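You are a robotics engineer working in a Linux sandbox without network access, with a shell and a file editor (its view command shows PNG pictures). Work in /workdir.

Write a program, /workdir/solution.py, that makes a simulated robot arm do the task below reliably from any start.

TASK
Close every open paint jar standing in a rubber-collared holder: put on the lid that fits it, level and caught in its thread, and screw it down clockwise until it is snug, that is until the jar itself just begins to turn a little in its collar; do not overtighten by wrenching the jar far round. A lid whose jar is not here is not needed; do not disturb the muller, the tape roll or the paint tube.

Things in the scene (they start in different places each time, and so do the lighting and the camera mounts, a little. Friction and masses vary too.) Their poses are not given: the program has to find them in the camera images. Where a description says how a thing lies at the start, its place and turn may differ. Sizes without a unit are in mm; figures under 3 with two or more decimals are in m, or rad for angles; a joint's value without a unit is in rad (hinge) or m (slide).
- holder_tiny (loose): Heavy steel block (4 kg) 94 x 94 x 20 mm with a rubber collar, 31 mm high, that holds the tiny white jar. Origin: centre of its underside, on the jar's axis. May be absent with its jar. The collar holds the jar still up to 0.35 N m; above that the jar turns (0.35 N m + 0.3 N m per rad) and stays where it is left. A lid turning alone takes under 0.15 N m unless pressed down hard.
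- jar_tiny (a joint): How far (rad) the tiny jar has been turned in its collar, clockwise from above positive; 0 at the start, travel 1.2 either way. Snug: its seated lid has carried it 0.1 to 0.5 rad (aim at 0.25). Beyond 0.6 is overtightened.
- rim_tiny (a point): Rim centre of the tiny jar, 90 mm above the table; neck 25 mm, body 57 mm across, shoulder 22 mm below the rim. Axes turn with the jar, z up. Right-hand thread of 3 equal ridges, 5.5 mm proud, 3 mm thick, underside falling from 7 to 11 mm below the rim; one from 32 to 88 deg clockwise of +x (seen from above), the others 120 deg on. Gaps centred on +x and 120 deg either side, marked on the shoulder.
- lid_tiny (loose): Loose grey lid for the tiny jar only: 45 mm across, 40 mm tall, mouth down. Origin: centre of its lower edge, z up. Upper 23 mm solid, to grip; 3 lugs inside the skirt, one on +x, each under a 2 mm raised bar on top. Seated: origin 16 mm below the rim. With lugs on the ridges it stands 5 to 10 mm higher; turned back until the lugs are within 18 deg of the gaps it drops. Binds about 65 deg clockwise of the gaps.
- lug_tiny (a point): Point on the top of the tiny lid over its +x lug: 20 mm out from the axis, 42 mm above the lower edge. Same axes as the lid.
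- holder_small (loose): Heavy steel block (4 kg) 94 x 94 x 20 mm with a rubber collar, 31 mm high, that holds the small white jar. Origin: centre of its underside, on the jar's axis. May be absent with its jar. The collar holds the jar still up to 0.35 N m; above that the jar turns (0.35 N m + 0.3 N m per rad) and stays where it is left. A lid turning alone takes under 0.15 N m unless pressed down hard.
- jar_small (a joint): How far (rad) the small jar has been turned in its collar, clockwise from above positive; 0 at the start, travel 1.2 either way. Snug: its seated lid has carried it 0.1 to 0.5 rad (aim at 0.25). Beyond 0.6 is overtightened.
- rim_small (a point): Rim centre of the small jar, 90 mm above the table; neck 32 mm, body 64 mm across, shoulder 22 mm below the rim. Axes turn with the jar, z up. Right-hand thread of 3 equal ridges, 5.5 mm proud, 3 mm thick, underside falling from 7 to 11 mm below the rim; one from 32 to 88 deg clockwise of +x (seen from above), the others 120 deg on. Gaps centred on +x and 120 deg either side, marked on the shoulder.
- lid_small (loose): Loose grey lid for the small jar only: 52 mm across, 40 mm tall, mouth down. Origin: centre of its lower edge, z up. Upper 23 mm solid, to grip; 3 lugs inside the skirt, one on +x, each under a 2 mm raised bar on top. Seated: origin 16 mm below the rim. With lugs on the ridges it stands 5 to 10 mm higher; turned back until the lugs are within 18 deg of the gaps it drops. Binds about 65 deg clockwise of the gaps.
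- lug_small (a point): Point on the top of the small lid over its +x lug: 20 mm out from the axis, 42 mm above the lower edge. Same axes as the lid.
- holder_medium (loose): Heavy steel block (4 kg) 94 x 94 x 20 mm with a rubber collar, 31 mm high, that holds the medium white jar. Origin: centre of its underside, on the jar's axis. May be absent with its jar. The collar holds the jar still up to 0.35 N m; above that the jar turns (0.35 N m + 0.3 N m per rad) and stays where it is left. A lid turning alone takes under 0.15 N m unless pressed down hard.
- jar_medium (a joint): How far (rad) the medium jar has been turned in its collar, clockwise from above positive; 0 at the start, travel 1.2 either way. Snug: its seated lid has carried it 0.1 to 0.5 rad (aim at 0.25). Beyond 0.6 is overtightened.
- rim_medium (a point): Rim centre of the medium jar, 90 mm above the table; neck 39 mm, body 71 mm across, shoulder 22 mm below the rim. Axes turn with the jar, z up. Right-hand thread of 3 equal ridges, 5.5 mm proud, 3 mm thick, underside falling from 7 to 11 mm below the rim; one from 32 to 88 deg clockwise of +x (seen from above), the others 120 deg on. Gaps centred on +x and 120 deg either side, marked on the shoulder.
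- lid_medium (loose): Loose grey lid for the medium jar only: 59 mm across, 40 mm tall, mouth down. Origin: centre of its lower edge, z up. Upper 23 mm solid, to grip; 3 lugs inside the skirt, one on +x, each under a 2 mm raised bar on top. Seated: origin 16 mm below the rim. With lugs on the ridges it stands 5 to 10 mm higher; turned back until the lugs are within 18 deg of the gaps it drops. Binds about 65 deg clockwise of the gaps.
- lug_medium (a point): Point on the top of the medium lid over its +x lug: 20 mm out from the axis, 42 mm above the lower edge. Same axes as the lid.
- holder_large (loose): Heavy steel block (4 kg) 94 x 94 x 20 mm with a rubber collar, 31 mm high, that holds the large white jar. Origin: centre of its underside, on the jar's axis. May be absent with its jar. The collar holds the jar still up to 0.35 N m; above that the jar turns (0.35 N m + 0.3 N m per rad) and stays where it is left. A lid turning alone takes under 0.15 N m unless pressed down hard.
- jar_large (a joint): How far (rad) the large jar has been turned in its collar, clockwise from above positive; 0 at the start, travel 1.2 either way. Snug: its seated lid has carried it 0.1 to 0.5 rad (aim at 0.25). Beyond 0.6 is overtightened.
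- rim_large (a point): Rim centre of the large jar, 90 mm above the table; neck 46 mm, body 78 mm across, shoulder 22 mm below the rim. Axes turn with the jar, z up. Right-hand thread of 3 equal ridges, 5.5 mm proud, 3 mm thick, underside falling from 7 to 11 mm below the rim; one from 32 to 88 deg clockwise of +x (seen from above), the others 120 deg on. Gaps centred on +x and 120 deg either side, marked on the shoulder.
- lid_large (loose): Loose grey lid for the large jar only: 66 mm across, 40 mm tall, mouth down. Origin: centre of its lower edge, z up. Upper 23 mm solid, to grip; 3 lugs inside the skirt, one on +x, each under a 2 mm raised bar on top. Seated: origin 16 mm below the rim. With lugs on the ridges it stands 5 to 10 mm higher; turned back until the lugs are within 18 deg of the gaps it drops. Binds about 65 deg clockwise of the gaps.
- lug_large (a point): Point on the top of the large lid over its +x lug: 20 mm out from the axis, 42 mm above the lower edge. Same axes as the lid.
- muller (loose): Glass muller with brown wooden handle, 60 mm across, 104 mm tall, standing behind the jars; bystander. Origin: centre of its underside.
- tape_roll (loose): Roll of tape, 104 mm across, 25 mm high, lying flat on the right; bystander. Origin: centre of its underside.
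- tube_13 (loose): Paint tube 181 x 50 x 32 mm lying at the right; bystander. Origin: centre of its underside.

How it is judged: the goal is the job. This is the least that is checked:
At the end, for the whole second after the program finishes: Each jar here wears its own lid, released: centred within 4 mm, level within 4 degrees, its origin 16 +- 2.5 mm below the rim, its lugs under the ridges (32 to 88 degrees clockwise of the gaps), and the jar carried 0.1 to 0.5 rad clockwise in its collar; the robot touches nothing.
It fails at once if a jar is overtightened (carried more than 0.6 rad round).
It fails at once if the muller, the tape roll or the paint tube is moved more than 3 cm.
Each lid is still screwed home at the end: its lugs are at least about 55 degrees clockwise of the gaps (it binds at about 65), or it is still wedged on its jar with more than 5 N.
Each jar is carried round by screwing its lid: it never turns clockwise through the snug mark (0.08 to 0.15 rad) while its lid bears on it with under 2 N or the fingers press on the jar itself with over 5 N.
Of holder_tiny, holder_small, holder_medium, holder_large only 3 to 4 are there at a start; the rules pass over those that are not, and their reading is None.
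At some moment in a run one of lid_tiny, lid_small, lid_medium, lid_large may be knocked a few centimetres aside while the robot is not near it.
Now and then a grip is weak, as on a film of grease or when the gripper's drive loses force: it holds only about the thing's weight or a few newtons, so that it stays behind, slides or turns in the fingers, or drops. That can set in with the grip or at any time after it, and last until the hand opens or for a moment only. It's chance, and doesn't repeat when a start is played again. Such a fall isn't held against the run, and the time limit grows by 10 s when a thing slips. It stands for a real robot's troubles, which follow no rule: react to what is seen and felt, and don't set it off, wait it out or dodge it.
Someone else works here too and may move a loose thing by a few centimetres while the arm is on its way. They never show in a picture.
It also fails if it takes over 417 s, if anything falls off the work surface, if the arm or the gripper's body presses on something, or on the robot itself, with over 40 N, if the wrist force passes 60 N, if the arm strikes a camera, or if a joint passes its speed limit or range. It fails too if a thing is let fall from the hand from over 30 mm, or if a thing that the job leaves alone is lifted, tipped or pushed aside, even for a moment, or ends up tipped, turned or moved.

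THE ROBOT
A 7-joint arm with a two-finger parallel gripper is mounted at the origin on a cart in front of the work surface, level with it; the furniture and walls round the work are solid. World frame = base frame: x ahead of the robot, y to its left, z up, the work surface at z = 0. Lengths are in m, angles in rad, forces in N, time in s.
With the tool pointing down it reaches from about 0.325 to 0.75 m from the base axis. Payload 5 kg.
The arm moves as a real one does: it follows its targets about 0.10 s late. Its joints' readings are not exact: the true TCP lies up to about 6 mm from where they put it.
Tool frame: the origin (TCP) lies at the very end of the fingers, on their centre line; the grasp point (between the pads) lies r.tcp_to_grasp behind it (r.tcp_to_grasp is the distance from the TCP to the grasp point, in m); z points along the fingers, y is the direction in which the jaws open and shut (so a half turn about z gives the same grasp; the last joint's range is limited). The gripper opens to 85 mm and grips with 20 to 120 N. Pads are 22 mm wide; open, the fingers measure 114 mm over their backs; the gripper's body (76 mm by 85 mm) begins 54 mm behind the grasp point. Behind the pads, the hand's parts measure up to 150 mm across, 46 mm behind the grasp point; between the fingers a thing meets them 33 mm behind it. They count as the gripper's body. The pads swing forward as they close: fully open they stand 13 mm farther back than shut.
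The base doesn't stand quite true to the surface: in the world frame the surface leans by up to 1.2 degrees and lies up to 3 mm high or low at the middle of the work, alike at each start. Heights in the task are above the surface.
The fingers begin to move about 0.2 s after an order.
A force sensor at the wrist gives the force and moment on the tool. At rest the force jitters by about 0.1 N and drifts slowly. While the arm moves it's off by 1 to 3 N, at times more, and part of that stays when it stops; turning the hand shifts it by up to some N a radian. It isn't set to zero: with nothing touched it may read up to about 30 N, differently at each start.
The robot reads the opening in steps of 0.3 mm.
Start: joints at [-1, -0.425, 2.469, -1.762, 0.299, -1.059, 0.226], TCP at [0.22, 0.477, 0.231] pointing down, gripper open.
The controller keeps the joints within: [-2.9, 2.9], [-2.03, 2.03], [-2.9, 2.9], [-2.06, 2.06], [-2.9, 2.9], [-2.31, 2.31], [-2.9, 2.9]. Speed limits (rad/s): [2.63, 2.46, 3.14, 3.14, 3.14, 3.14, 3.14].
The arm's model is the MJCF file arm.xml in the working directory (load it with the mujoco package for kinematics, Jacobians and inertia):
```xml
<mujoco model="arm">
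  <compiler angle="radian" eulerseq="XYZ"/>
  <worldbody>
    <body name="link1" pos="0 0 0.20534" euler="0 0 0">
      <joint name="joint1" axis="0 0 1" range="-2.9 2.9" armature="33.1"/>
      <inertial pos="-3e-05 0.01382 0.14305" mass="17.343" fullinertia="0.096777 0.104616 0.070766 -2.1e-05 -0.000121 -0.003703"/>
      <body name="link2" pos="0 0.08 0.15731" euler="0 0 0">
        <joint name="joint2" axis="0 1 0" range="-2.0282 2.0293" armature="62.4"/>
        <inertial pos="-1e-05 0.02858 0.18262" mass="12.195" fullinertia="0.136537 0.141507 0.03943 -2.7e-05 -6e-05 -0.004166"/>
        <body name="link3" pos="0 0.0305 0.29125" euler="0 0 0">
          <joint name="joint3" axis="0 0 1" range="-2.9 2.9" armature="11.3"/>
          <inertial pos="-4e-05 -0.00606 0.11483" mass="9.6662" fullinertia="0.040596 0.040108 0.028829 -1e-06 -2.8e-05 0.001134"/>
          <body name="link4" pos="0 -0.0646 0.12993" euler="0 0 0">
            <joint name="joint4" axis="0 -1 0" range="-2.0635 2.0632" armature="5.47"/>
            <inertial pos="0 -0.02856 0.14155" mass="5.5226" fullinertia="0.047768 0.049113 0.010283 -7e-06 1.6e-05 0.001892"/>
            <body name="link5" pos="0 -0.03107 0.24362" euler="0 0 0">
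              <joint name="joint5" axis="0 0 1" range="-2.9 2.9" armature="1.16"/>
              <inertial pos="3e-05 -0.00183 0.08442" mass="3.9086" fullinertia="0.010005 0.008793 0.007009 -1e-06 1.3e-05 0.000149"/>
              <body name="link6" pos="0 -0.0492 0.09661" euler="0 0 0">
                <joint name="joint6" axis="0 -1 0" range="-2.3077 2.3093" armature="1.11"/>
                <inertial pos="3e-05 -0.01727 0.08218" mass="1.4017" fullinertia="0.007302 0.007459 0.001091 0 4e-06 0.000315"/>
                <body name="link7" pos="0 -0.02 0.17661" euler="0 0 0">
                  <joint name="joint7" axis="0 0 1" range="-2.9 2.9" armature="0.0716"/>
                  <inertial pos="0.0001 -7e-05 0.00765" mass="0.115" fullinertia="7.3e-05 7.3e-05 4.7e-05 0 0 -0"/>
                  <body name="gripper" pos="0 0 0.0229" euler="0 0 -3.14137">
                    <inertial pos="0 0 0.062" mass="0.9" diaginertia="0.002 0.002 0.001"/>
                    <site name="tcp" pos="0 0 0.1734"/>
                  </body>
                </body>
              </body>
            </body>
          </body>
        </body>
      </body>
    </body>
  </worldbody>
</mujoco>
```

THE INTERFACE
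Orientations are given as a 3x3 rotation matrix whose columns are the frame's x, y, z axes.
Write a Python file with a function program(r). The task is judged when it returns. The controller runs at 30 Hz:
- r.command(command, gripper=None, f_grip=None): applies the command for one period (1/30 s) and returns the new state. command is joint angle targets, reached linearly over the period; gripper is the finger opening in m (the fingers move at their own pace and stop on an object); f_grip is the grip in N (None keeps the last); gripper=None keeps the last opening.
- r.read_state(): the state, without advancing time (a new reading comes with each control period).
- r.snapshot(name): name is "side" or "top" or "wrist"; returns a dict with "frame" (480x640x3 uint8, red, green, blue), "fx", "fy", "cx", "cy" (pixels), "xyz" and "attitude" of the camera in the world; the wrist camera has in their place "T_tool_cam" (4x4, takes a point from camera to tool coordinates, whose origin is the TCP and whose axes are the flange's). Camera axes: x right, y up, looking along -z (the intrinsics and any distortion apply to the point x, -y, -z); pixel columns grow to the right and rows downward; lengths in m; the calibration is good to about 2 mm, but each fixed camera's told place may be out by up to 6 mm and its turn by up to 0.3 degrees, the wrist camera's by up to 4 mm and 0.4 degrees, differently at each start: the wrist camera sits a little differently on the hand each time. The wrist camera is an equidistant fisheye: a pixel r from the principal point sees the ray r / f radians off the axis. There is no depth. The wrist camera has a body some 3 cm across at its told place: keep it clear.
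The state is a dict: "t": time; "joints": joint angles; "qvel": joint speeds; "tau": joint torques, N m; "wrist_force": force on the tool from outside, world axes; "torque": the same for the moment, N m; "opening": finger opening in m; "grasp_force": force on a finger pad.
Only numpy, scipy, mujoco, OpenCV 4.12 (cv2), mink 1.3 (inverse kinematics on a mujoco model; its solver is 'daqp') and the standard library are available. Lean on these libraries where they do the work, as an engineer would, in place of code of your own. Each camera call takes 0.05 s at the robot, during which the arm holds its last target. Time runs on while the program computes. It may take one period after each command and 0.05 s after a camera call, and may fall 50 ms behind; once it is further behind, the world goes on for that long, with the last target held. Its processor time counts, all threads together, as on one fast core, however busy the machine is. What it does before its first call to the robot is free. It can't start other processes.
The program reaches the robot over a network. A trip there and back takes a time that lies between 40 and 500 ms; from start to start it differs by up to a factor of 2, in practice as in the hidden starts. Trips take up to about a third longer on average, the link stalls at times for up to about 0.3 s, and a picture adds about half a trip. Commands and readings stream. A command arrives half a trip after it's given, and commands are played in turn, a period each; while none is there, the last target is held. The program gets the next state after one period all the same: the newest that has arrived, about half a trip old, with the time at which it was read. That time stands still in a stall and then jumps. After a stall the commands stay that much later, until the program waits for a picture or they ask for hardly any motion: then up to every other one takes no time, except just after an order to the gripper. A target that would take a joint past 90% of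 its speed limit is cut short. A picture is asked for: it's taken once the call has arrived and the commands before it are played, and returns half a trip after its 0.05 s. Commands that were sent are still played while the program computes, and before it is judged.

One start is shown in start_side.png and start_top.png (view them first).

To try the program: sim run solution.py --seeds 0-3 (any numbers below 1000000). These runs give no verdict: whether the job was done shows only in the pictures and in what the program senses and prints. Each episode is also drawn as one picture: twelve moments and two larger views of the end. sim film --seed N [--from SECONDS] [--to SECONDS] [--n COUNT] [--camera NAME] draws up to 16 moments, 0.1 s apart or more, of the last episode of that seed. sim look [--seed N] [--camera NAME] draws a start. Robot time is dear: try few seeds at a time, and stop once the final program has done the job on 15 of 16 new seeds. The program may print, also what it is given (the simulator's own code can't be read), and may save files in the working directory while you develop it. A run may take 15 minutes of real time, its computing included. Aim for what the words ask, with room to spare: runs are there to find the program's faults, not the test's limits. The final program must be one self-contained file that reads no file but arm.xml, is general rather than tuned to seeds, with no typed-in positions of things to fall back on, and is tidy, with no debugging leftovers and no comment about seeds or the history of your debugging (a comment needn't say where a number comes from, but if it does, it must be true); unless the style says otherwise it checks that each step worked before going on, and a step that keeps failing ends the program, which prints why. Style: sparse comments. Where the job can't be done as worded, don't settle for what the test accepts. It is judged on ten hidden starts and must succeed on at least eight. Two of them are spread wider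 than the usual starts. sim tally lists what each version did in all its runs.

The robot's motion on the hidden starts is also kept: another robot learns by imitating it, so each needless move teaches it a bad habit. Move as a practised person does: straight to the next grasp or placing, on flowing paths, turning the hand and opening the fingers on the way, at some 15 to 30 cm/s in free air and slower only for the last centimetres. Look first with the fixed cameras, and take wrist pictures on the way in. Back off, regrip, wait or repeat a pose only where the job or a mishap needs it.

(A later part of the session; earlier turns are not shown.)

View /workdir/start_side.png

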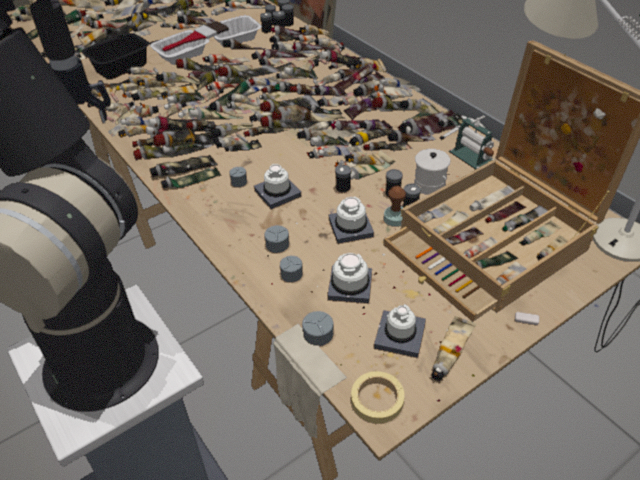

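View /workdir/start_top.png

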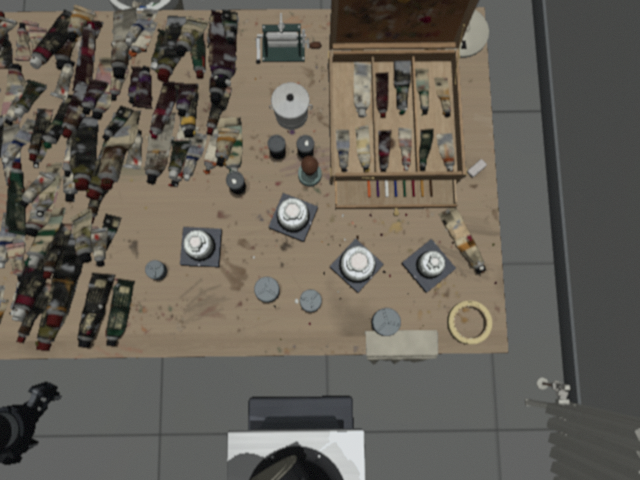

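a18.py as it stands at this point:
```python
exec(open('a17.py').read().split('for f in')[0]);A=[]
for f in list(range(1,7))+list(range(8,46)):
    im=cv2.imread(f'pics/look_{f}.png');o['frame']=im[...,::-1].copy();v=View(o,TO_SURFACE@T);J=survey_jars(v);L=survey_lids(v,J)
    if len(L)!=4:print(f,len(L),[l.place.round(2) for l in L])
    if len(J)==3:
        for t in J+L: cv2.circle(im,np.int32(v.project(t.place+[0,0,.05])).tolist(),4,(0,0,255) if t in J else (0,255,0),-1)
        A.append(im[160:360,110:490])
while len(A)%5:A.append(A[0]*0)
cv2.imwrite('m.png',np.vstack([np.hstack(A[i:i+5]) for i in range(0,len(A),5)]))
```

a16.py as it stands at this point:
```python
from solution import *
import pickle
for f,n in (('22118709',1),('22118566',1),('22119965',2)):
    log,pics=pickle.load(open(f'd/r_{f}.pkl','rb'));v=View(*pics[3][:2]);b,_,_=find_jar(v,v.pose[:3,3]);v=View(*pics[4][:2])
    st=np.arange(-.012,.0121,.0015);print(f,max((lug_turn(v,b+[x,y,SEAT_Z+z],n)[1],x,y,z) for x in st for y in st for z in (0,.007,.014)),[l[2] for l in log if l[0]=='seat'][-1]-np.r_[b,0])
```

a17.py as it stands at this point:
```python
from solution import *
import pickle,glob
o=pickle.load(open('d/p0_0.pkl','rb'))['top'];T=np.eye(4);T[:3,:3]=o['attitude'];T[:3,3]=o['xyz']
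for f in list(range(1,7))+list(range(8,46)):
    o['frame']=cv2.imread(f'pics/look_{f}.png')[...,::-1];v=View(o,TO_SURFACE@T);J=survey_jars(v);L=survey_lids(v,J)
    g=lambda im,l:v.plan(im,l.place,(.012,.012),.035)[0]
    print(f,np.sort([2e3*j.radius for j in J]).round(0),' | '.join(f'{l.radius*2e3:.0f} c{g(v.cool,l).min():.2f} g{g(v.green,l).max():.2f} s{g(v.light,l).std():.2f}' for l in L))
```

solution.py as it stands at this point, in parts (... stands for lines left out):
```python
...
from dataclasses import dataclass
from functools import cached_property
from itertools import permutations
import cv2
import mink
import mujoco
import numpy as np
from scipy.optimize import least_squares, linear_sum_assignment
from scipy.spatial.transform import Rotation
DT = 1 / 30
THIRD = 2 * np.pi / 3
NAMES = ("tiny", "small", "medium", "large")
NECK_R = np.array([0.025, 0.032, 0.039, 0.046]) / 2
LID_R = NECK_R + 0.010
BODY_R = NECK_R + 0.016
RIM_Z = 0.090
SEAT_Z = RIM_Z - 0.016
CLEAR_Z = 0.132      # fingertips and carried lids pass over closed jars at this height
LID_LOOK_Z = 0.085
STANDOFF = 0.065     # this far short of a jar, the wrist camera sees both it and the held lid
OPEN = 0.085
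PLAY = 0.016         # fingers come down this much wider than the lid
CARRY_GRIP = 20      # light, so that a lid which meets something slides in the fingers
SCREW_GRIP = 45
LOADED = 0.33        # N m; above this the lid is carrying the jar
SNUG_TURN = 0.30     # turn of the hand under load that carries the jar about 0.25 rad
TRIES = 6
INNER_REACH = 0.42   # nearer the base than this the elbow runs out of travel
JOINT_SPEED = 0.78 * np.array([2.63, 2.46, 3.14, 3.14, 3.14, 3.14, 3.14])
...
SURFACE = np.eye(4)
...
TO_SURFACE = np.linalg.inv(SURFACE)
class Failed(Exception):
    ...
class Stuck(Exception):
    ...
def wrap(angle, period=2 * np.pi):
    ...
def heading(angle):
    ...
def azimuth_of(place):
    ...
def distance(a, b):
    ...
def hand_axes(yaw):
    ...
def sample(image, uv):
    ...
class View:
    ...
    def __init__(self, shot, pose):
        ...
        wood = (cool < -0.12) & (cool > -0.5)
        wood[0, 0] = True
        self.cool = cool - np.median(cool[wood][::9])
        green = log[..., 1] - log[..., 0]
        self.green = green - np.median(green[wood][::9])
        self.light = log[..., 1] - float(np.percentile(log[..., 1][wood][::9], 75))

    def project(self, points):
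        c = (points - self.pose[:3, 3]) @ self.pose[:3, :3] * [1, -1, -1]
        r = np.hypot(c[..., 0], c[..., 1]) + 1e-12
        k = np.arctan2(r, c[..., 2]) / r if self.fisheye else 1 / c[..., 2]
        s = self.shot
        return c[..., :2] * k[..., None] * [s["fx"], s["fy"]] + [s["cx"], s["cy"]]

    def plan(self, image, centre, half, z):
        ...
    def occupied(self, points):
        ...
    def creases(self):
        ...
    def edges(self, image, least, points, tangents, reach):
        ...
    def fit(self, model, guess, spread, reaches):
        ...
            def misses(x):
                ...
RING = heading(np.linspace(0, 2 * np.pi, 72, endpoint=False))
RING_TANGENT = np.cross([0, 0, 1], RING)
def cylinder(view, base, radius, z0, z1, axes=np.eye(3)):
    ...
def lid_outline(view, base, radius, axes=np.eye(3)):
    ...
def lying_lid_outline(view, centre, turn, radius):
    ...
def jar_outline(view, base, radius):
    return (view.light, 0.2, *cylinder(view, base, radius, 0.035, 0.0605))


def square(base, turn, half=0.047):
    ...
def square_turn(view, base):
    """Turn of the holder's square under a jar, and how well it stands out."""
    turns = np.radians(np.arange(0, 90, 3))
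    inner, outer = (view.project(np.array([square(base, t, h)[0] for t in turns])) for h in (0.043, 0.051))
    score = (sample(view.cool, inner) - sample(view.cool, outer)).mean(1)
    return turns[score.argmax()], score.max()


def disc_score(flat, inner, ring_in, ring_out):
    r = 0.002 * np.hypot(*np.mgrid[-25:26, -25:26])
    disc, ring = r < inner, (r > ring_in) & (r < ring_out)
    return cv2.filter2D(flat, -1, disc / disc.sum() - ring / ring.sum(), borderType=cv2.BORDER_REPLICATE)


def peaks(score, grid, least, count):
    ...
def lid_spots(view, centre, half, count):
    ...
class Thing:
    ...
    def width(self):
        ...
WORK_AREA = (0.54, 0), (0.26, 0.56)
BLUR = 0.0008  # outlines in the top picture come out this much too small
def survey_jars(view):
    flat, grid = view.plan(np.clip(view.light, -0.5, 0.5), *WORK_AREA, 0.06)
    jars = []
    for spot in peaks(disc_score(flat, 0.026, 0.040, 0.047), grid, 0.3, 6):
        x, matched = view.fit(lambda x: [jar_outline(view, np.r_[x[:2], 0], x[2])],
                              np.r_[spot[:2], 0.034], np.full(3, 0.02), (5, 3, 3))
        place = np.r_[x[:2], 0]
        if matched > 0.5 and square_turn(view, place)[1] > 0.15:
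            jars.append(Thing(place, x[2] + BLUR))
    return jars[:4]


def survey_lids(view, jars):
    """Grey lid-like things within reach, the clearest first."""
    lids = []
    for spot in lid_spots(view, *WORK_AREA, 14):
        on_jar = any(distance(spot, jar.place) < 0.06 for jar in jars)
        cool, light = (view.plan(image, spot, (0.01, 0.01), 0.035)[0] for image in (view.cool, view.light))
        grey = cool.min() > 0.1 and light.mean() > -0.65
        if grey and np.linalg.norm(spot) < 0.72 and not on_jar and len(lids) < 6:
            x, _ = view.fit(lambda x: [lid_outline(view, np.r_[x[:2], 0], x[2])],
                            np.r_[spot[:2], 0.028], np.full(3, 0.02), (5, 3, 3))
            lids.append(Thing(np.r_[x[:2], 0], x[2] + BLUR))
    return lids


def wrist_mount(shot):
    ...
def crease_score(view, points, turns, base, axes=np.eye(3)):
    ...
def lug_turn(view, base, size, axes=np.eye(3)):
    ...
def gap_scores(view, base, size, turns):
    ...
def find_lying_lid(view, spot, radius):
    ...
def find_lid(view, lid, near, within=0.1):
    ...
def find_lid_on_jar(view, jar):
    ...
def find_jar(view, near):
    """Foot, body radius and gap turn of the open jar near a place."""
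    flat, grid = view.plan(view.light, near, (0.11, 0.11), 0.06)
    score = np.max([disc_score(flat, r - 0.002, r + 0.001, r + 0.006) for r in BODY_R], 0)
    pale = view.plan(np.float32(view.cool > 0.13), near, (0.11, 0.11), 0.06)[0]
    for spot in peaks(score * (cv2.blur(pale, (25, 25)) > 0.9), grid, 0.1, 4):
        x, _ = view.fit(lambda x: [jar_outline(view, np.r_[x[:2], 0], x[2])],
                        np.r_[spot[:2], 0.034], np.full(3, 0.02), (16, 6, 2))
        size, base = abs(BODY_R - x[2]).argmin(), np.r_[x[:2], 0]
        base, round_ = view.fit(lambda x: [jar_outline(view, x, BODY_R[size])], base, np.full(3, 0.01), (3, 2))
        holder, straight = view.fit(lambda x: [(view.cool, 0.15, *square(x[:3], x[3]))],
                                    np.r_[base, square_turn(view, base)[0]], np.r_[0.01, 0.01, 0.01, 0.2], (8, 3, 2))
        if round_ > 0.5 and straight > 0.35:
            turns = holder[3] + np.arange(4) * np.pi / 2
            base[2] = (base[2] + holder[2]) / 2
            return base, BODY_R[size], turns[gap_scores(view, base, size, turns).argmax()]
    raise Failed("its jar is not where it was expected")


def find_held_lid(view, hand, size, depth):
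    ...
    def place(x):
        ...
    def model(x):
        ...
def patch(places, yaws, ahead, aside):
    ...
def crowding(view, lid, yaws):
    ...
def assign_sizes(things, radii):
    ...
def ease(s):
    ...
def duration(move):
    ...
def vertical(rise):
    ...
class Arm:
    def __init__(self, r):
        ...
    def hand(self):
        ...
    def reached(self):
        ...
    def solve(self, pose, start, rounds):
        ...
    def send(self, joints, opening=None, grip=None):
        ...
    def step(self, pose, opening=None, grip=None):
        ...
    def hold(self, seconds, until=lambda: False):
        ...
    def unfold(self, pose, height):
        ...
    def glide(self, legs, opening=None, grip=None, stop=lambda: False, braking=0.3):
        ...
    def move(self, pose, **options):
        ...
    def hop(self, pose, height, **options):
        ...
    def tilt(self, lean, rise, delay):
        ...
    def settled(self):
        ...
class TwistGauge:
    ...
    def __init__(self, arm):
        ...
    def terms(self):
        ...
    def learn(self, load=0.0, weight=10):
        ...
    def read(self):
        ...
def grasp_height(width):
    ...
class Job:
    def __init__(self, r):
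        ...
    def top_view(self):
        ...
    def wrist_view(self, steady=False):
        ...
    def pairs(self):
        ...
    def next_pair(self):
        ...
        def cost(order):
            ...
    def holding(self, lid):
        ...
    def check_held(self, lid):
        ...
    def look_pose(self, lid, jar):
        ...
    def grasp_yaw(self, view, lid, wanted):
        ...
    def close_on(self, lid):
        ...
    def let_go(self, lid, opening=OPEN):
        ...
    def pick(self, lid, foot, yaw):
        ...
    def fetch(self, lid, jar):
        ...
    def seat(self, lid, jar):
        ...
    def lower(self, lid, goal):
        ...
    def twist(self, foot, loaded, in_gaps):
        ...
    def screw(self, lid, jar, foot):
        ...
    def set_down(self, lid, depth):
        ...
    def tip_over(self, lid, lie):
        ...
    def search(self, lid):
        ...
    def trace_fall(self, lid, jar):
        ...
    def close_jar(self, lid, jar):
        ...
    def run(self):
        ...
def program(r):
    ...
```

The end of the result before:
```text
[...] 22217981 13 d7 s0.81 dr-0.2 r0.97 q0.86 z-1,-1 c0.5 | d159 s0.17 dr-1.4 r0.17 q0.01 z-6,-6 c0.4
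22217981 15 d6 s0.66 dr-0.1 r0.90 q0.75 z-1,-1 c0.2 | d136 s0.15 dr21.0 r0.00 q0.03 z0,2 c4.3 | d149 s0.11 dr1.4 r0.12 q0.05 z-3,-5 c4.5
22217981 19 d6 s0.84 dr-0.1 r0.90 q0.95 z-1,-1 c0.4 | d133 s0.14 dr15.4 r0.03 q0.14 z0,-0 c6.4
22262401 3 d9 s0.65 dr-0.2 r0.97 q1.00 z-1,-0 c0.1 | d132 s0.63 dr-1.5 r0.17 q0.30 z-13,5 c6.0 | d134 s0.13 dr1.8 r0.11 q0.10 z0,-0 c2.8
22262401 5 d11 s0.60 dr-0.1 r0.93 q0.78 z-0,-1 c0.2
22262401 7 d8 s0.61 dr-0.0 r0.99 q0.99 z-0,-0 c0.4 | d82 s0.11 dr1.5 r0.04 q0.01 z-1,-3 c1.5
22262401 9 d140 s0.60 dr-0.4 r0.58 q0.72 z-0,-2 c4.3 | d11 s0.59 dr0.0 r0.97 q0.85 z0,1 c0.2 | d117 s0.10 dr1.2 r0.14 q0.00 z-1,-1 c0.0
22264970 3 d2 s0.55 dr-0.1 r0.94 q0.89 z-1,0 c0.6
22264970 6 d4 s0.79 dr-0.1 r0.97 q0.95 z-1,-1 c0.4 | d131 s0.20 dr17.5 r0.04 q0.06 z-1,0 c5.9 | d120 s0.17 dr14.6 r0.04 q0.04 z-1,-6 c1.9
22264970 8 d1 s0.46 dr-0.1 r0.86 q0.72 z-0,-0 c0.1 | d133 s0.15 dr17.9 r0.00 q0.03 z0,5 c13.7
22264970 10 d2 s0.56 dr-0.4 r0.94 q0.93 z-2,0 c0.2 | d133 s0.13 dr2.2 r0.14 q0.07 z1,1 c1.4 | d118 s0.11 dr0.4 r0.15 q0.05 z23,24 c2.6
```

```bash
cd /workdir && cat > a24.py <<'E'
from solution import *
import pickle
A=[]
for f,i in (('22112223',3),('22188302',9),('22160574',13)):
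    log,pics=pickle.load(open(f'd/r_{f}.pkl','rb'));shot,pose,t,tag=pics[i];view=View(shot,pose);P=min(log,key=lambda l:abs(l[3]['t']-t+.2))[1]
    base,R,gap=find_jar(view,np.r_[P[:2],0]+STANDOFF*heading(P[3]))
    uv,n,good=view.edges(*jar_outline(view,base,R),3);c=np.int32(view.project(base+[0,0,.06]))
    im=cv2.resize(shot['frame'][c[1]-90:c[1]+90,c[0]-90:c[0]+90,::-1],None,fx=3.5,fy=3.5,interpolation=cv2.INTER_CUBIC)
    for p,g,m in zip(uv,good,view.project(jar_outline(view,base,R)[2])):
        cv2.circle(im,np.int32((p-c+90.5)*3.5).tolist(),2,(0,255,0) if g else (0,0,255),-1);cv2.circle(im,np.int32((m-c+90.5)*3.5).tolist(),1,(255,0,0),-1)
    A.append(im)
cv2.imwrite('m.png',np.hstack(A))
E
python a24.py
```

View /workdir/m.png

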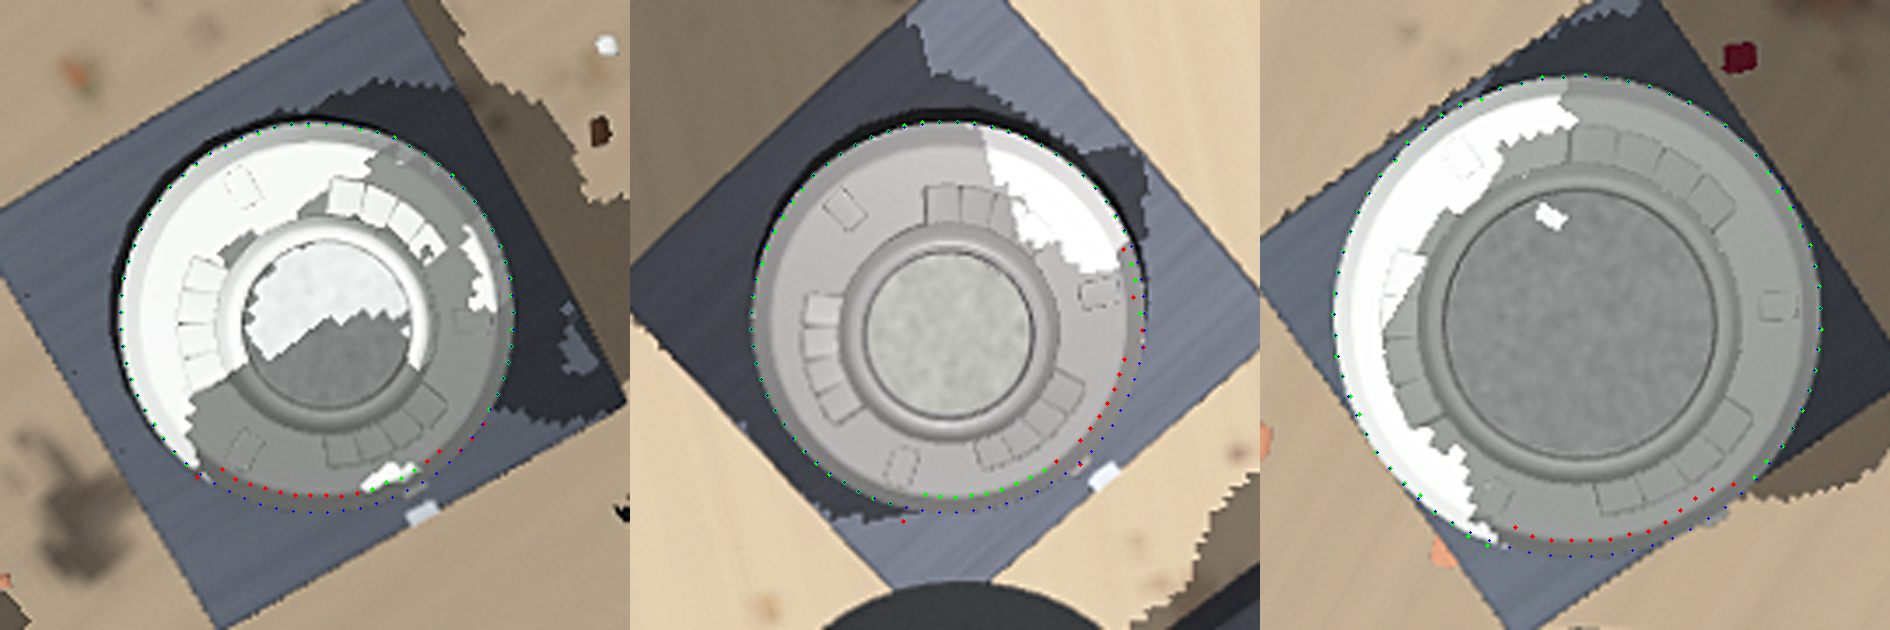

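```bash
cd /workdir && cat > a25.py <<'E'
from solution import *
import solution,pickle,glob,sys
np.set_printoptions(precision=2,suppress=True,linewidth=200)
D=[]
for f in sorted(glob.glob('d/r_*.pkl')):
    log,pics=pickle.load(open(f,'rb'))
    J=survey_jars(View(*pics[0][:2]))
    for i,(shot,pose,t,tag) in enumerate(pics):
        if tag!='seat':continue
        view=View(shot,pose);P=min(log,key=lambda l:abs(l[3]['t']-t+.2))[1]
        e=np.r_[P[:2],0]+STANDOFF*heading(P[3]);near=min(J,key=lambda j:distance(j.place,e)).place
        flat, grid = view.plan(view.light, near, (0.11, 0.11), 0.06)
        score = np.max([disc_score(flat, r - 0.002, r + 0.001, r + 0.006) for r in BODY_R], 0)
        D.append((view,peaks(score*(distance(grid,near)<.07),grid,.1,1)[0]))
for k,lo in ((0,0),(1.5,.2),(2,.25),(3,.25),(2,.3),(2,-1)):
    O=[]
    for view,spot in D:
        im=view.light-k*np.maximum(view.cool,lo)
        out=lambda b,r:(im,.2,*cylinder(view,b,r,.035,.0605))
        x,_=view.fit(lambda x:[out(np.r_[x[:2],0],x[2])],np.r_[spot[:2],.034],np.full(3,.02),(16,6,2))
        size,base=abs(BODY_R-x[2]).argmin(),np.r_[x[:2],0]
        base,r=view.fit(lambda x:[out(x,BODY_R[size])],base,np.full(3,.01),(3,2))
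        h,q=view.fit(lambda x: [(view.cool, 0.15, *square(x[:3], x[3]))],np.r_[base, square_turn(view, base)[0]], np.r_[0.01, 0.01, 0.01, 0.2], (8, 3, 2))
        O.append((1e3*(x[2]-BODY_R[size]),r,1e3*distance(base,h[:3]),1e3*(base[2]-h[2])))
    O=np.array(O);print(k,lo,np.sort(abs(O[:,0]))[-4:],np.sort(O[:,1])[:5],O.mean(0),O[:,2].max().round(2))
E
python a25.py
```

```text
0 0 [0.37 0.61 1.38 1.41] [0.58 0.71 0.71 0.72 0.75] [-0.21  0.91  0.31 -0.66] 0.59
1.5 0.2 [0.36 0.38 0.39 0.63] [0.74 0.74 0.76 0.78 0.81] [-0.18  0.92  0.32 -0.73] 0.61
2 0.25 [0.37 0.39 0.4  0.64] [0.75 0.76 0.78 0.79 0.79] [-0.19  0.92  0.33 -0.76] 0.61
3 0.25 [0.37 0.4  0.4  0.65] [0.76 0.76 0.79 0.81 0.82] [-0.19  0.92  0.33 -0.8 ] 0.61
2 0.3 [0.37 0.39 0.41 0.63] [0.72 0.72 0.74 0.75 0.81] [-0.19  0.92  0.32 -0.76] 0.61
2 -1 [0.37 0.39 0.4  0.64] [0.72 0.75 0.76 0.76 0.78] [-0.18  0.92  0.33 -0.74] 0.61
```

```bash
cd /workdir && python a17.py | cut -d']' -f1 > before.txt; python - <<'E'
s=open('solution.py').read()
def rep(a,b):
    global s
    assert s.count(a)==1,a
    s=s.replace(a,b)
rep('''    return (view.light, 0.2, *cylinder(view, base, radius, 0.035, 0.0605))
''','''    return (view.white, 0.2, *cylinder(view, base, radius, 0.035, 0.0605))
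''')
rep('''75))

    def project''','''75))
        self.white = self.light - 2 * np.maximum(self.cool, 0.25)  # tells a shaded jar from its bluish holder

    def project''')
rep('''    for spot in peaks(score * (cv2.blur(pale, (25, 25)) > 0.9), grid, 0.1, 4):
''','''    plausible = (cv2.blur(pale, (25, 25)) > 0.9) & (distance(grid, near) < 0.075)
    for spot in peaks(score * plausible, grid, 0.1, 3):
''')
rep('''        if round_ > 0.5 and straight > 0.35:
''','''        if round_ > 0.5 and straight > 0.35 and distance(base, holder) < 0.002 and distance(base, near) < 0.075:
''')
open('solution.py','w').write(s)
E
python a17.py | cut -d']' -f1 > after.txt; paste before.txt after.txt; python a18.py
python - <<'E'
from solution import *
import pickle,glob
o=[]
for f in sorted(glob.glob('d/r_*.pkl')):
    log,pics=pickle.load(open(f,'rb'));J=survey_jars(View(*pics[0][:2]))
    for i,(shot,pose,t,tag) in enumerate(pics):
        if tag!='seat':continue
        P=min(log,key=lambda l:abs(l[3]['t']-t+.2))[1];e=np.r_[P[:2],0]+STANDOFF*heading(P[3]);j=min(J,key=lambda j:distance(j.place,e))
        b,R,g=find_jar(View(shot,pose),j.place);o.append((distance(b,j.place),abs(R-j.radius)))
print(len(o),np.max(o,0))
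E
```

```text
1 [59. 64. 71.	1 [60. 65. 72.
2 [58. 64. 71. 77.	2 [59. 65. 71. 77.
3 [56. 69. 77.	3 [57. 70. 78.
4 [57. 63. 70. 77.	4 [58. 64. 70. 77.
5 [56. 63. 69.	5 [57. 64. 70.
6 [55. 62. 69. 75.	6 [56. 62. 69. 74.
8 [58. 65. 71.	8 [58. 65. 72.
9 [57. 64. 70. 77.	9 [58. 65. 72. 78.
10 [57. 64. 77.	10 [58. 65. 78.
11 [63. 70. 77.	11 [63. 70. 77.
12 [60. 66. 73. 79.	12 [61. 67. 73. 80.
13 [56. 63. 69. 76.	13 [57. 64. 70. 77.
14 [58. 64. 78.	14 [58. 65. 78.
15 [59. 66. 79.	15 [60. 67. 79.
16 [54. 63. 70. 76.	16 [55. 63. 71. 76.
17 [57. 70. 76.	17 [57. 71. 77.
18 [57. 70. 78.	18 [58. 71. 78.
19 [57. 63. 70. 77.	19 [58. 64. 71. 77.
20 [62. 68. 75.	20 [62. 67. 76.
21 [59. 66. 78.	21 [60. 66. 79.
22 [55. 58. 68. 76.	22 [56. 59. 68. 76.
23 [55. 62. 69.	23 [57. 63. 70.
24 [59. 72. 79.	24 [60. 72. 80.
25 [57. 70. 77.	25 [57. 70. 77.
26 [59. 66. 71. 77.	26 [59. 66. 71. 77.
27 [57. 63. 70.	27 [57. 63. 70.
28 [56. 63. 70. 77.	28 [57. 64. 70. 78.
29 [58. 65. 71. 79.	29 [59. 65. 72. 79.
30 [56. 63. 76.	30 [57. 64. 77.
31 [64. 71. 78.	31 [64. 71. 78.
32 [56. 63. 70.	32 [58. 64. 70.
33 [56. 63. 70. 77.	33 [57. 64. 71. 77.
34 [57. 63. 70. 77.	34 [57. 64. 70. 77.
35 [56. 63. 70. 75.	35 [57. 64. 71. 76.
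36 [53. 61. 69. 75.	36 [62. 69. 76.
37 [57. 63. 69. 76.	37 [57. 63. 69. 77.
38 [56. 62. 70.	38 [58. 63. 71.
39 [57. 62. 70. 75.	39 [57. 62. 70. 75.
40 [57. 63. 70. 77.	40 [58. 65. 71. 77.
41 [57. 64. 77.	41 [57. 64. 77.
42 [57. 62. 71. 77.	42 [57. 62. 72. 78.
43 [56. 60. 75.	43 [56. 59. 75.
44 [56. 63. 70. 77.	44 [58. 64. 70. 78.
45 [59. 65. 72. 78.	45 [60. 66. 72. 79.
36 5 [array([0.4 , 0.24, 0.  ]), array([0.44, 0.15, 0.  ]), array([ 0.47, -0.17,  0.  ]), array([0.52, 0.1 , 0.  ]), array([0.63, 0.33, 0.  ])]
70 [0.01647149 0.00233068]
```

```bash
cd /workdir && cat > a26.py <<'E'
exec(open('a17.py').read().split('for f in')[0])
R=[];C=[]
for f in list(range(1,7))+list(range(8,46)):
    im=cv2.imread(f'pics/look_{f}.png');o['frame']=im[...,::-1].copy();view=View(o,TO_SURFACE@T)
    flat, grid = view.plan(np.clip(view.light, -0.5, 0.5), *WORK_AREA, 0.06);sc=disc_score(flat, 0.026, 0.040, 0.047)
    for spot in peaks(sc, grid, 0.15, 12):
        row=[f,sc.ravel()[distance(grid,spot).argmin()]]
        for img in (view.white,view.light):
            x, m = view.fit(lambda x: [(img,.2,*cylinder(view,np.r_[x[:2],0],x[2],.035,.0605))],np.r_[spot[:2], 0.034], np.full(3, 0.02), (5, 3, 3))
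            row+=[m,x[2]*2e3]
        row+=[square_turn(view,np.r_[x[:2],0])[1],*spot[:2]];R.append(row)
    if f in(36,22,43):C.append(cv2.resize(im[170:300,130:460],None,fx=3,fy=3,interpolation=cv2.INTER_CUBIC))
cv2.imwrite('m.png',np.vstack(C))
np.set_printoptions(precision=2,suppress=True,linewidth=200,threshold=10000)
R=np.array(R);t=R[:,6]>.15
print(t.sum());A=R[t];print(A[A[:,1].argsort()][:8]);print(A[A[:,2].argsort()][:8]);print(A[A[:,6].argsort()][:5])
A=R[~t];print(A[A[:,6].argsort()][-6:]);print(A[A[:,1].argsort()][-6:])
E
python a26.py
```

View /workdir/m.png

```text
154
[[25.    0.47  0.81 55.2   0.83 55.23  0.25  0.67  0.28]
 [16.    0.52  0.67 53.    0.78 52.45  0.16  0.64  0.3 ]
 [25.    0.53  0.92 75.72  0.93 75.85  0.25  0.63 -0.05]
 [ 4.    0.53  0.86 55.93  0.83 55.17  0.27  0.6   0.36]
 [ 6.    0.53  0.82 72.89  0.82 72.96  0.2   0.64  0.31]
 [43.    0.53  0.75 57.72  0.79 58.28  0.17  0.61  0.24]
 [43.    0.53  1.   54.75  1.   54.41  0.27  0.5  -0.17]
 [34.    0.54  1.   55.82  1.   55.34  0.29  0.52 -0.29]]
[[16.    0.52  0.67 53.    0.78 52.45  0.16  0.64  0.3 ]
 [22.    0.67  0.75 56.95  0.76 56.55  0.19  0.58  0.34]
 [43.    0.53  0.75 57.72  0.79 58.28  0.17  0.61  0.24]
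 [39.    0.54  0.76 73.67  0.81 73.49  0.18  0.65  0.29]
 [36.    0.57  0.81 51.12  0.68 51.82  0.17  0.65  0.32]
 [25.    0.47  0.81 55.2   0.83 55.23  0.25  0.67  0.28]
 [20.    0.7   0.81 65.84  0.82 65.99  0.2   0.65  0.3 ]
 [ 6.    0.53  0.82 72.89  0.82 72.96  0.2   0.64  0.31]]
[[16.    0.52  0.67 53.    0.78 52.45  0.16  0.64  0.3 ]
 [42.    0.72  0.96 60.69  0.96 60.58  0.16  0.63  0.04]
 [43.    0.53  0.75 57.72  0.79 58.28  0.17  0.61  0.24]
 [36.    0.57  0.81 51.12  0.68 51.82  0.17  0.65  0.32]
 [35.    0.61  0.86 74.46  0.83 73.5   0.18  0.61  0.3 ]]
[[13.    0.23  0.4  59.09  0.38 59.08  0.09  0.43  0.52]
 [ 4.    0.23  0.35 60.82  0.35 60.84  0.09  0.38  0.52]
 [38.    0.25  0.33 60.62  0.32 59.72  0.09  0.4   0.52]
 [44.    0.23  0.36 59.54  0.35 59.57  0.09  0.42  0.51]
 [ 6.    0.24  0.32 59.42  0.32 59.42  0.1   0.44  0.52]
 [ 8.    0.28  0.51 47.65  0.51 47.55  0.1   0.71  0.56]]
[[ 2.    0.33  0.22 73.95  0.26 74.21  0.    0.38 -0.18]
 [32.    0.33  0.42 65.35  0.42 65.35  0.06  0.64 -0.33]
 [12.    0.35  0.21 71.57  0.29 73.88  0.01  0.34 -0.28]
 [26.    0.35  0.42 57.82  0.42 57.82  0.    0.37 -0.16]
 [44.    0.36  0.32 66.54  0.33 65.69  0.03  0.38  0.52]
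 [21.    0.39  0.5  56.45  0.5  56.45  0.01  0.46 -0.35]]
```

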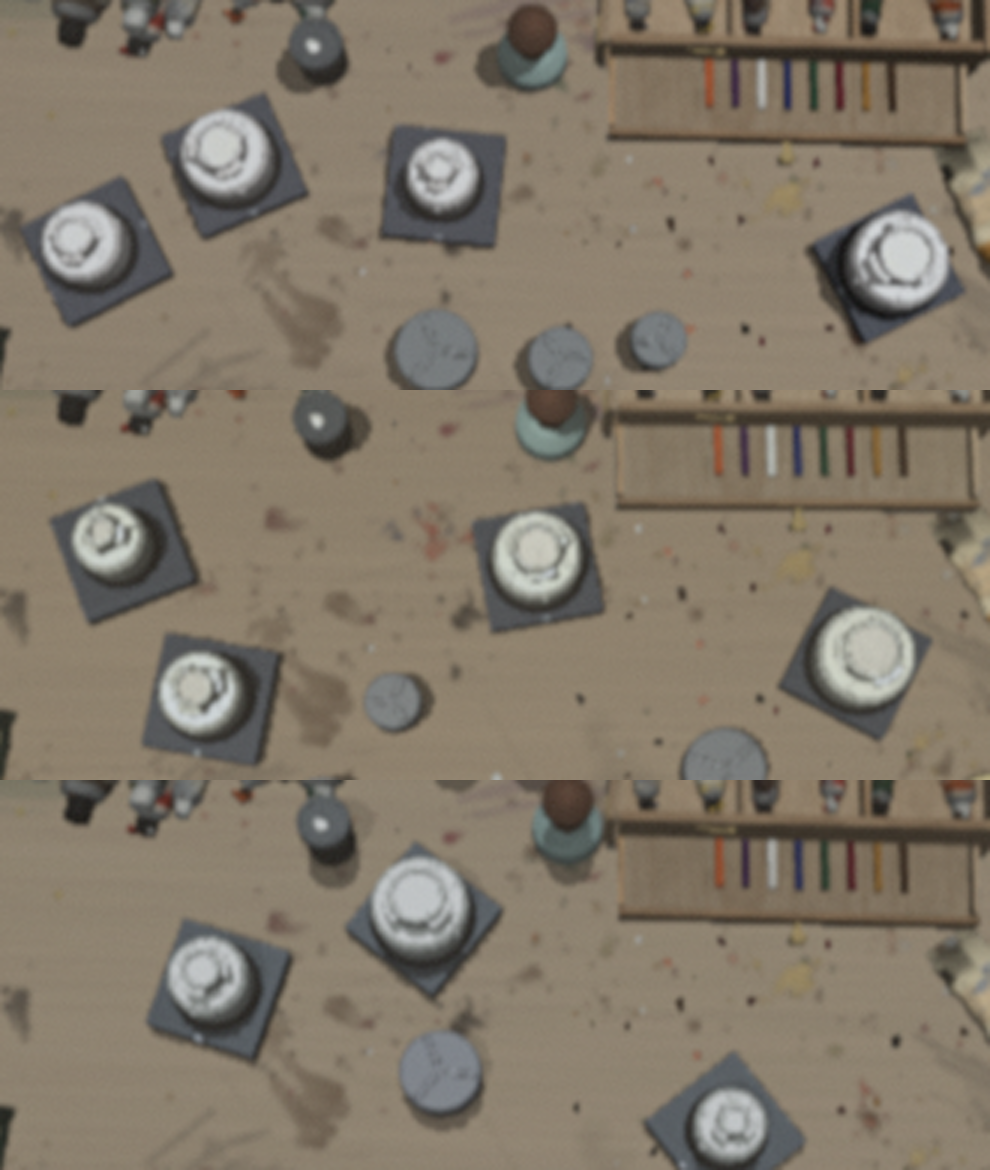

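```bash
cd /workdir && cat > a27.py <<'E'
exec(open('a17.py').read().split('for f in')[0])
import time
R=[];C=[]
for f in list(range(1,7))+list(range(8,46)):
    im=cv2.imread(f'pics/look_{f}.png');o['frame']=im[...,::-1].copy();view=View(o,TO_SURFACE@T)
    flat, grid = view.plan(np.clip(view.light, -0.5, 0.5), *WORK_AREA, 0.06);sc=disc_score(flat, 0.026, 0.040, 0.047)
    for spot in peaks(sc, grid, 0.2, 10):
        row=[f,sc.ravel()[distance(grid,spot).argmin()]]
        x, m = view.fit(lambda x: [jar_outline(view,np.r_[x[:2],0],x[2])],np.r_[spot[:2], 0.034], np.full(3, 0.02), (5, 3, 3))
        h,q=view.fit(lambda x: [(view.cool, 0.08, *square(np.r_[x[:2],0], x[2]))],np.r_[x[:2], square_turn(view, np.r_[x[:2],0])[0]], np.r_[0.01, 0.01, 0.2], (4, 2, 2))
        p=np.r_[h[:2],0]
        r,m2=view.fit(lambda x:[jar_outline(view,p,x[0])],x[2:],np.r_[.02],(3,2))
        row+=[m,q,square_turn(view,p)[1],m2,x[2]*2e3,r[0]*2e3,1e3*distance(p,x),*spot[:2]];R.append(row)
np.set_printoptions(precision=2,suppress=True,linewidth=200,threshold=10000)
R=np.array(R);t=R[:,4]>.15
print(t.sum());A=R[t];print(A[A[:,4].argsort()][:6]);print(A[A[:,3].argsort()][:6]);print(A[A[:,2].argsort()][:4])
for c in(6,7):
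    e=wrap(A[:,c]-57,7);m=np.angle(np.exp(2j*np.pi*e/7).mean())*7/2/np.pi;e=wrap(e-m,7);print(m,e.std(),np.sort(e)[:5],np.sort(e)[-5:])
A=R[~t];print(A[A[:,4].argsort()][-6:]);print(A[A[:,3].argsort()][-6:])
E
python a27.py
```

```text
154
[[42.    0.72  0.96  0.76  0.2   0.43 60.69 63.65  3.88  0.63  0.04]
 [35.    0.61  0.86  0.88  0.2   0.44 74.46 77.61  3.81  0.61  0.3 ]
 [31.    0.76  0.9   0.81  0.22  0.93 76.14 76.24  0.55  0.62  0.32]
 [26.    0.69  0.88  0.85  0.22  0.82 75.8  76.23  1.24  0.5  -0.26]
 [36.    0.67  1.    0.93  0.22  0.71 73.96 74.73  1.96  0.56 -0.27]
 [31.    0.84  1.    0.61  0.22  0.56 62.72 62.39  2.49  0.6   0.04]]
[[ 5.    0.6   1.    0.5   0.27  0.54 55.25 54.33  2.94  0.54  0.25]
 [ 5.    0.69  1.    0.51  0.27  0.51 62.13 58.86  2.81  0.53 -0.11]
 [ 5.    0.69  0.89  0.51  0.28  0.85 68.82 68.38  1.49  0.57  0.04]
 [20.    0.75  1.    0.54  0.23  0.39 60.37 61.16  3.37  0.55  0.15]
 [28.    0.8   0.99  0.55  0.29  0.94 68.66 68.81  0.75  0.54  0.11]
 [23.    0.65  1.    0.55  0.33  0.67 61.54 61.02  2.01  0.56 -0.22]]
[[16.    0.52  0.67  0.74  0.25  0.4  53.   57.84  5.44  0.64  0.3 ]
 [22.    0.67  0.75  0.97  0.26  0.6  56.95 62.04  4.67  0.58  0.34]
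 [43.    0.53  0.75  1.    0.28  0.43 57.72 62.37  5.42  0.61  0.24]
 [39.    0.54  0.76  0.86  0.24  0.32 73.67 77.42  4.8   0.65  0.29]]
-1.6340529886053943 1.3665745350995127 [-3.47 -3.37 -3.18 -2.76 -2.69] [2.8  2.82 3.   3.31 3.47]
-1.6569484547904216 1.2554361517586856 [-3.48 -2.17 -2.14 -2.11 -1.95] [2.82 2.85 2.97 3.28 3.32]
[[27.    0.24  0.31  0.14  0.1   0.31 59.61 59.26  1.85  0.4   0.52]
 [ 6.    0.24  0.32  0.14  0.1   0.33 59.42 59.41  0.93  0.44  0.52]
 [ 9.    0.24  0.35  0.14  0.1   0.29 59.71 60.96  1.36  0.39  0.52]
 [29.    0.29  0.38  0.2   0.11  0.26 64.35 53.67 19.41  0.68  0.56]
 [ 8.    0.28  0.51  0.23  0.11  0.58 47.65 30.62  8.49  0.71  0.56]
 [22.    0.26  0.33  0.41  0.11  0.15 57.09 64.85  8.63  0.8  -0.33]]
[[31.    0.25  0.21  0.4   0.06  0.11 67.02 45.19 16.35  0.37 -0.28]
 [14.    0.24  0.15  0.4   0.06  0.06 67.91 73.98 12.63  0.38 -0.3 ]
 [ 2.    0.27  0.29  0.4   0.06  0.12 66.65 73.66 13.12  0.38 -0.29]
 [ 3.    0.26  0.18  0.4   0.06  0.06 67.1  74.32 12.76  0.37 -0.29]
 [45.    0.29  0.26  0.4   0.06  0.11 69.78 72.94 13.26  0.37 -0.3 ]
 [22.    0.26  0.33  0.41  0.11  0.15 57.09 64.85  8.63  0.8  -0.33]]
```

```bash
cd /workdir && python - <<'E'
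s=open('solution.py').read()
def rep(a,b):
    global s
    assert s.count(a)==1,a
    s=s.replace(a,b)
rep('''def disc_score(''','''def fit_holder(view, base, least, height_spread, reaches):
    """Foot and turn of the holder under a jar, and the share matched."""
    return view.fit(lambda x: [(view.cool, least, *square(x[:3], x[3]))], np.r_[base, square_turn(view, base)[0]],
                    np.r_[0.01, 0.01, height_spread, 0.2], reaches)


def disc_score(''')
rep('''grid, 0.3, 6):
''','''grid, 0.3, 8):
''')
rep('''        place = np.r_[x[:2], 0]
        if matched > 0.5 and square_turn(view, place)[1] > 0.15:
            jars.append(Thing(place, x[2] + BLUR))
''','''        place = fit_holder(view, np.r_[x[:2], 0], 0.08, 0.0001, (4, 2, 2))[0][:3] * [1, 1, 0]
        if matched + 3 * square_turn(view, place)[1] > 1.1:
            # A shaded side shrinks the free fit but hardly the one about the holder's centre.
            centred, _ = view.fit(lambda r: [jar_outline(view, place, r[0])], x[2:], np.r_[0.02], (3, 2))
            jars.append(Thing(place, (x[2] + centred[0]) / 2 + BLUR))
''')
rep('''        holder, straight = view.fit(lambda x: [(view.cool, 0.15, *square(x[:3], x[3]))],
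                                    np.r_[base, square_turn(view, base)[0]], np.r_[0.01, 0.01, 0.01, 0.2], (8, 3, 2))
''','''        holder, straight = fit_holder(view, base, 0.15, 0.01, (8, 3, 2))
''')
open('solution.py','w').write(s)
E
python a17.py | cut -d']' -f1 > after.txt; paste before.txt after.txt; python a18.py
```

```text
1 [59. 64. 71.	1 [58. 65. 72.
2 [58. 64. 71. 77.	2 [59. 64. 71. 77.
3 [56. 69. 77.	3 [57. 70. 78.
4 [57. 63. 70. 77.	4 [58. 64. 70. 78.
5 [56. 63. 69.	5 [56. 62. 70.
6 [55. 62. 69. 75.	6 [57. 63. 69. 75.
8 [58. 65. 71.	8 [57. 66. 72.
9 [57. 64. 70. 77.	9 [57. 65. 71. 78.
10 [57. 64. 77.	10 [58. 65. 78.
11 [63. 70. 77.	11 [63. 70. 77.
12 [60. 66. 73. 79.	12 [60. 66. 74. 80.
13 [56. 63. 69. 76.	13 [57. 64. 70. 77.
14 [58. 64. 78.	14 [57. 64. 78.
15 [59. 66. 79.	15 [60. 67. 79.
16 [54. 63. 70. 76.	16 [57. 64. 71. 77.
17 [57. 70. 76.	17 [57. 70. 77.
18 [57. 70. 78.	18 [59. 72. 79.
19 [57. 63. 70. 77.	19 [58. 64. 71. 77.
20 [62. 68. 75.	20 [62. 69. 76.
21 [59. 66. 78.	21 [60. 67. 79.
22 [55. 58. 68. 76.	22 [56. 61. 69. 76.
23 [55. 62. 69.	23 [57. 63. 69.
24 [59. 72. 79.	24 [60. 72. 80.
25 [57. 70. 77.	25 [58. 71. 77.
26 [59. 66. 71. 77.	26 [58. 66. 71. 78.
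27 [57. 63. 70.	27 [57. 63. 70.
28 [56. 63. 70. 77.	28 [57. 64. 70. 78.
29 [58. 65. 71. 79.	29 [58. 65. 72. 79.
30 [56. 63. 76.	30 [57. 64. 77.
31 [64. 71. 78.	31 [64. 71. 78.
32 [56. 63. 70.	32 [58. 63. 70.
33 [56. 63. 70. 77.	33 [57. 64. 71. 77.
34 [57. 63. 70. 77.	34 [56. 64. 70. 77.
35 [56. 63. 70. 75.	35 [58. 64. 71. 78.
36 [53. 61. 69. 75.	36 [55. 63. 70. 76.
37 [57. 63. 69. 76.	37 [57. 63. 70. 75.
38 [56. 62. 70.	38 [58. 63. 71.
39 [57. 62. 70. 75.	39 [56. 63. 70. 77.
40 [57. 63. 70. 77.	40 [58. 65. 71. 77.
41 [57. 64. 77.	41 [56. 64. 75.
42 [57. 62. 71. 77.	42 [58. 64. 72. 78.
43 [56. 60. 75.	43 [56. 62. 76.
44 [56. 63. 70. 77.	44 [57. 64. 70. 77.
45 [59. 65. 72. 78.	45 [60. 66. 72. 79.
```

```bash
cd /workdir && cat > a28.py <<'E'
exec(open('a17.py').read().split('for f in')[0])
R=[]
for f in list(range(1,7))+list(range(8,46)):
    im=cv2.imread(f'pics/look_{f}.png');o['frame']=im[...,::-1].copy();view=View(o,TO_SURFACE@T);J=survey_jars(view);L=survey_lids(view,J)
    flat, grid = view.plan(np.clip(view.cool, 0.1, 0.33), *WORK_AREA, 0.025)
    sc = np.max([disc_score(flat, r - 0.002, r + 0.006, r + 0.013) for r in LID_R], 0)
    for k,spot in enumerate(peaks(sc,grid,.06,20)):
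        if any(distance(spot, jar.place) < 0.06 for jar in J) or np.linalg.norm(spot)>.76:continue
        cool, light = (view.plan(image, spot, (0.01, 0.01), 0.035)[0] for image in (view.cool, view.light))
        R.append([f,any(distance(spot,l.place)<.02 for l in L),k,sc.ravel()[distance(grid,spot).argmin()],cool.min(),light.mean(),*spot[:2]])
    print(np.sort([round(l.radius*2e3) for l in L]),end='')
np.set_printoptions(precision=2,suppress=True,linewidth=200,threshold=10000)
R=np.array(R);A=R[R[:,1]>0];print(len(A),A[:,2].max())
for c in(3,4,5):print(A[A[:,c].argsort()][:4])
A=R[(R[:,1]==0)&(R[:,4]>.05)];print(A[A[:,3].argsort()][-8:]);print(A[A[:,5].argsort()][-8:])
E
python a28.py
```

```text
[45 52 59 65][44 52 59 66][44 52 59 66][46 51 59 66][43 51 57 66][45 50 58 65][46 52 58 65][45 51 59 67][44 50 60 66][44 50 58 65][45 51 60 66][44 50 56 64][45 53 58 66][46 51 59 68][45 50 57 65][44 52 57 65][46 51 57 66][43 51 58 66][45 48 57 64][45 52 59 64][44 52 58 65][44 51 58 65][45 53 58 65][44 50 59 67][44 52 58 65][44 52 58 65][42 50 58 66][46 53 60 65][44 50 58 65][44 52 59 65][43 52 59 66][42 50 58 65][44 52 59 65][43 53 58 64][44 52 58 66][43 53 59 65][43 51 59 65][44 51 59 68][44 50 59 66][46 53 59 65][44 51 59 66][43 51 58 66][45 51 59 66][45 52 59 65]176 5.0
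[[21.    1.    5.    0.14  0.22 -0.21  0.53 -0.26]
 [26.    1.    3.    0.17  0.26 -0.13  0.54  0.07]
 [32.    1.    4.    0.17  0.29  0.06  0.41 -0.16]
 [26.    1.    2.    0.17  0.26 -0.27  0.48  0.23]]
[[21.    1.    5.    0.14  0.22 -0.21  0.53 -0.26]
 [26.    1.    2.    0.17  0.26 -0.27  0.48  0.23]
 [26.    1.    3.    0.17  0.26 -0.13  0.54  0.07]
 [26.    1.    1.    0.17  0.27 -0.23  0.49 -0.15]]
[[21.    1.    0.    0.22  0.31 -0.29  0.55  0.01]
 [24.    1.    0.    0.2   0.29 -0.28  0.48  0.32]
 [26.    1.    2.    0.17  0.26 -0.27  0.48  0.23]
 [21.    1.    1.    0.22  0.31 -0.27  0.45  0.21]]
[[42.    0.    4.    0.16  0.22 -0.17  0.74  0.16]
 [37.    0.    4.    0.17  0.27 -0.21  0.74  0.14]
 [15.    0.    4.    0.18  0.23 -0.22  0.74  0.16]
 [12.    0.    4.    0.18  0.23 -0.17  0.74  0.15]
 [30.    0.    4.    0.19  0.23 -0.21  0.74  0.15]
 [ 4.    0.    4.    0.19  0.28 -0.22  0.73  0.17]
 [23.    0.    4.    0.2   0.29 -0.22  0.74  0.15]
 [34.    0.    4.    0.2   0.21 -0.23  0.73  0.14]]
[[34.    0.    4.    0.2   0.21 -0.23  0.73  0.14]
 [ 4.    0.    4.    0.19  0.28 -0.22  0.73  0.17]
 [23.    0.    4.    0.2   0.29 -0.22  0.74  0.15]
 [15.    0.    4.    0.18  0.23 -0.22  0.74  0.16]
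 [37.    0.    4.    0.17  0.27 -0.21  0.74  0.14]
 [30.    0.    4.    0.19  0.23 -0.21  0.74  0.15]
 [12.    0.    4.    0.18  0.23 -0.17  0.74  0.15]
 [42.    0.    4.    0.16  0.22 -0.17  0.74  0.16]]
```

```bash
cd /workdir && python - <<'E'
s=open('solution.py').read()
def rep(a,b):
    global s
    assert s.count(a)==1,a
    s=s.replace(a,b)
rep('''    """Grey lid-like things within reach, the clearest first."""
    lids = []
    for spot in lid_spots(view, *WORK_AREA, 14):
''','''    """Grey lid-like things within reach: the clearest first, those at the edge of reach last."""
    lids = []
    for spot in sorted(lid_spots(view, *WORK_AREA, 14), key=lambda spot: np.linalg.norm(spot) > 0.71):
''')
rep("np.linalg.norm(spot) < 0.72","np.linalg.norm(spot) < 0.738")
open('solution.py','w').write(s)
E
python a18.py; (cat solution.py devtail.py) > dev.py; sim run dev.py --seeds 104 2>&1 | grep -v drawn
```

```text
seed 104: ran (77.72 s, 0.93 s of it while the program computed)
  peaks (forces smoothed over 0.04 s; joint_speed as a share of its limit): {'wrist_N': 17.27, 'joint_speed': 0.62}; upsets: ['lid_tiny knocked at 31.1 s']
  printed:
    1.0 survey_jars [58.4 65.2 71.9 79.2] 0.88
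    small lid: it slipped out of the fingers
    14.4 find_held_lid small [-0.3  0.   0.4] pitch 0.000 0.69
    20.6 twist 0.27 bind 66 end 82 tq 0.413 Fz -8..10 Fxy 3 drop 1.2
    small jar: closed at 0.42 N m
    29.0 find_held_lid large [-2.1  0.   0.6] pitch -0.000 0.62
    34.9 twist 0.27 bind 65 end 80 tq 0.418 Fz -3..10 Fxy 6 drop 1.0
    large jar: closed at 0.42 N m
    44.3 find_held_lid medium [-0.2  0.   0.5] pitch 0.000 0.93
    50.5 twist 0.26 bind 63 end 79 tq 0.414 Fz -3..12 Fxy 5 drop 1.8
    medium jar: closed at 0.41 N m
    59.0 find_held_lid tiny [-1.7 -0.   0.8] pitch -0.000 0.68
    65.1 twist 0.27 bind 67 end 84 tq 0.415 Fz -5..9 Fxy 7 drop 1.2
    tiny jar: closed at 0.43 N m
    done at 66.7
    TOUR medium holder moved [ 0.3 -0.2] lid off [0. 0.] bars 7.9 lug 79 -> jar 0.22
    TOUR tiny holder moved [-0.  -1.3] lid off [0. 1.] bars 7.3 lug 82 -> jar 0.28
    TOUR small holder moved [ 0.3 -0.2] lid off [0. 0.] bars 7.2 lug 81 -> jar 0.26
    TOUR large holder moved [-0.1 -0.6] lid off [0. 0.] bars 6.9 lug 79 -> jar 0.24
    weak ['6.9:11', '7.2:3']
    peaks [('let_go', 51.0, 24)]
    d/r_22318965.pkl pics 15
1 run
```

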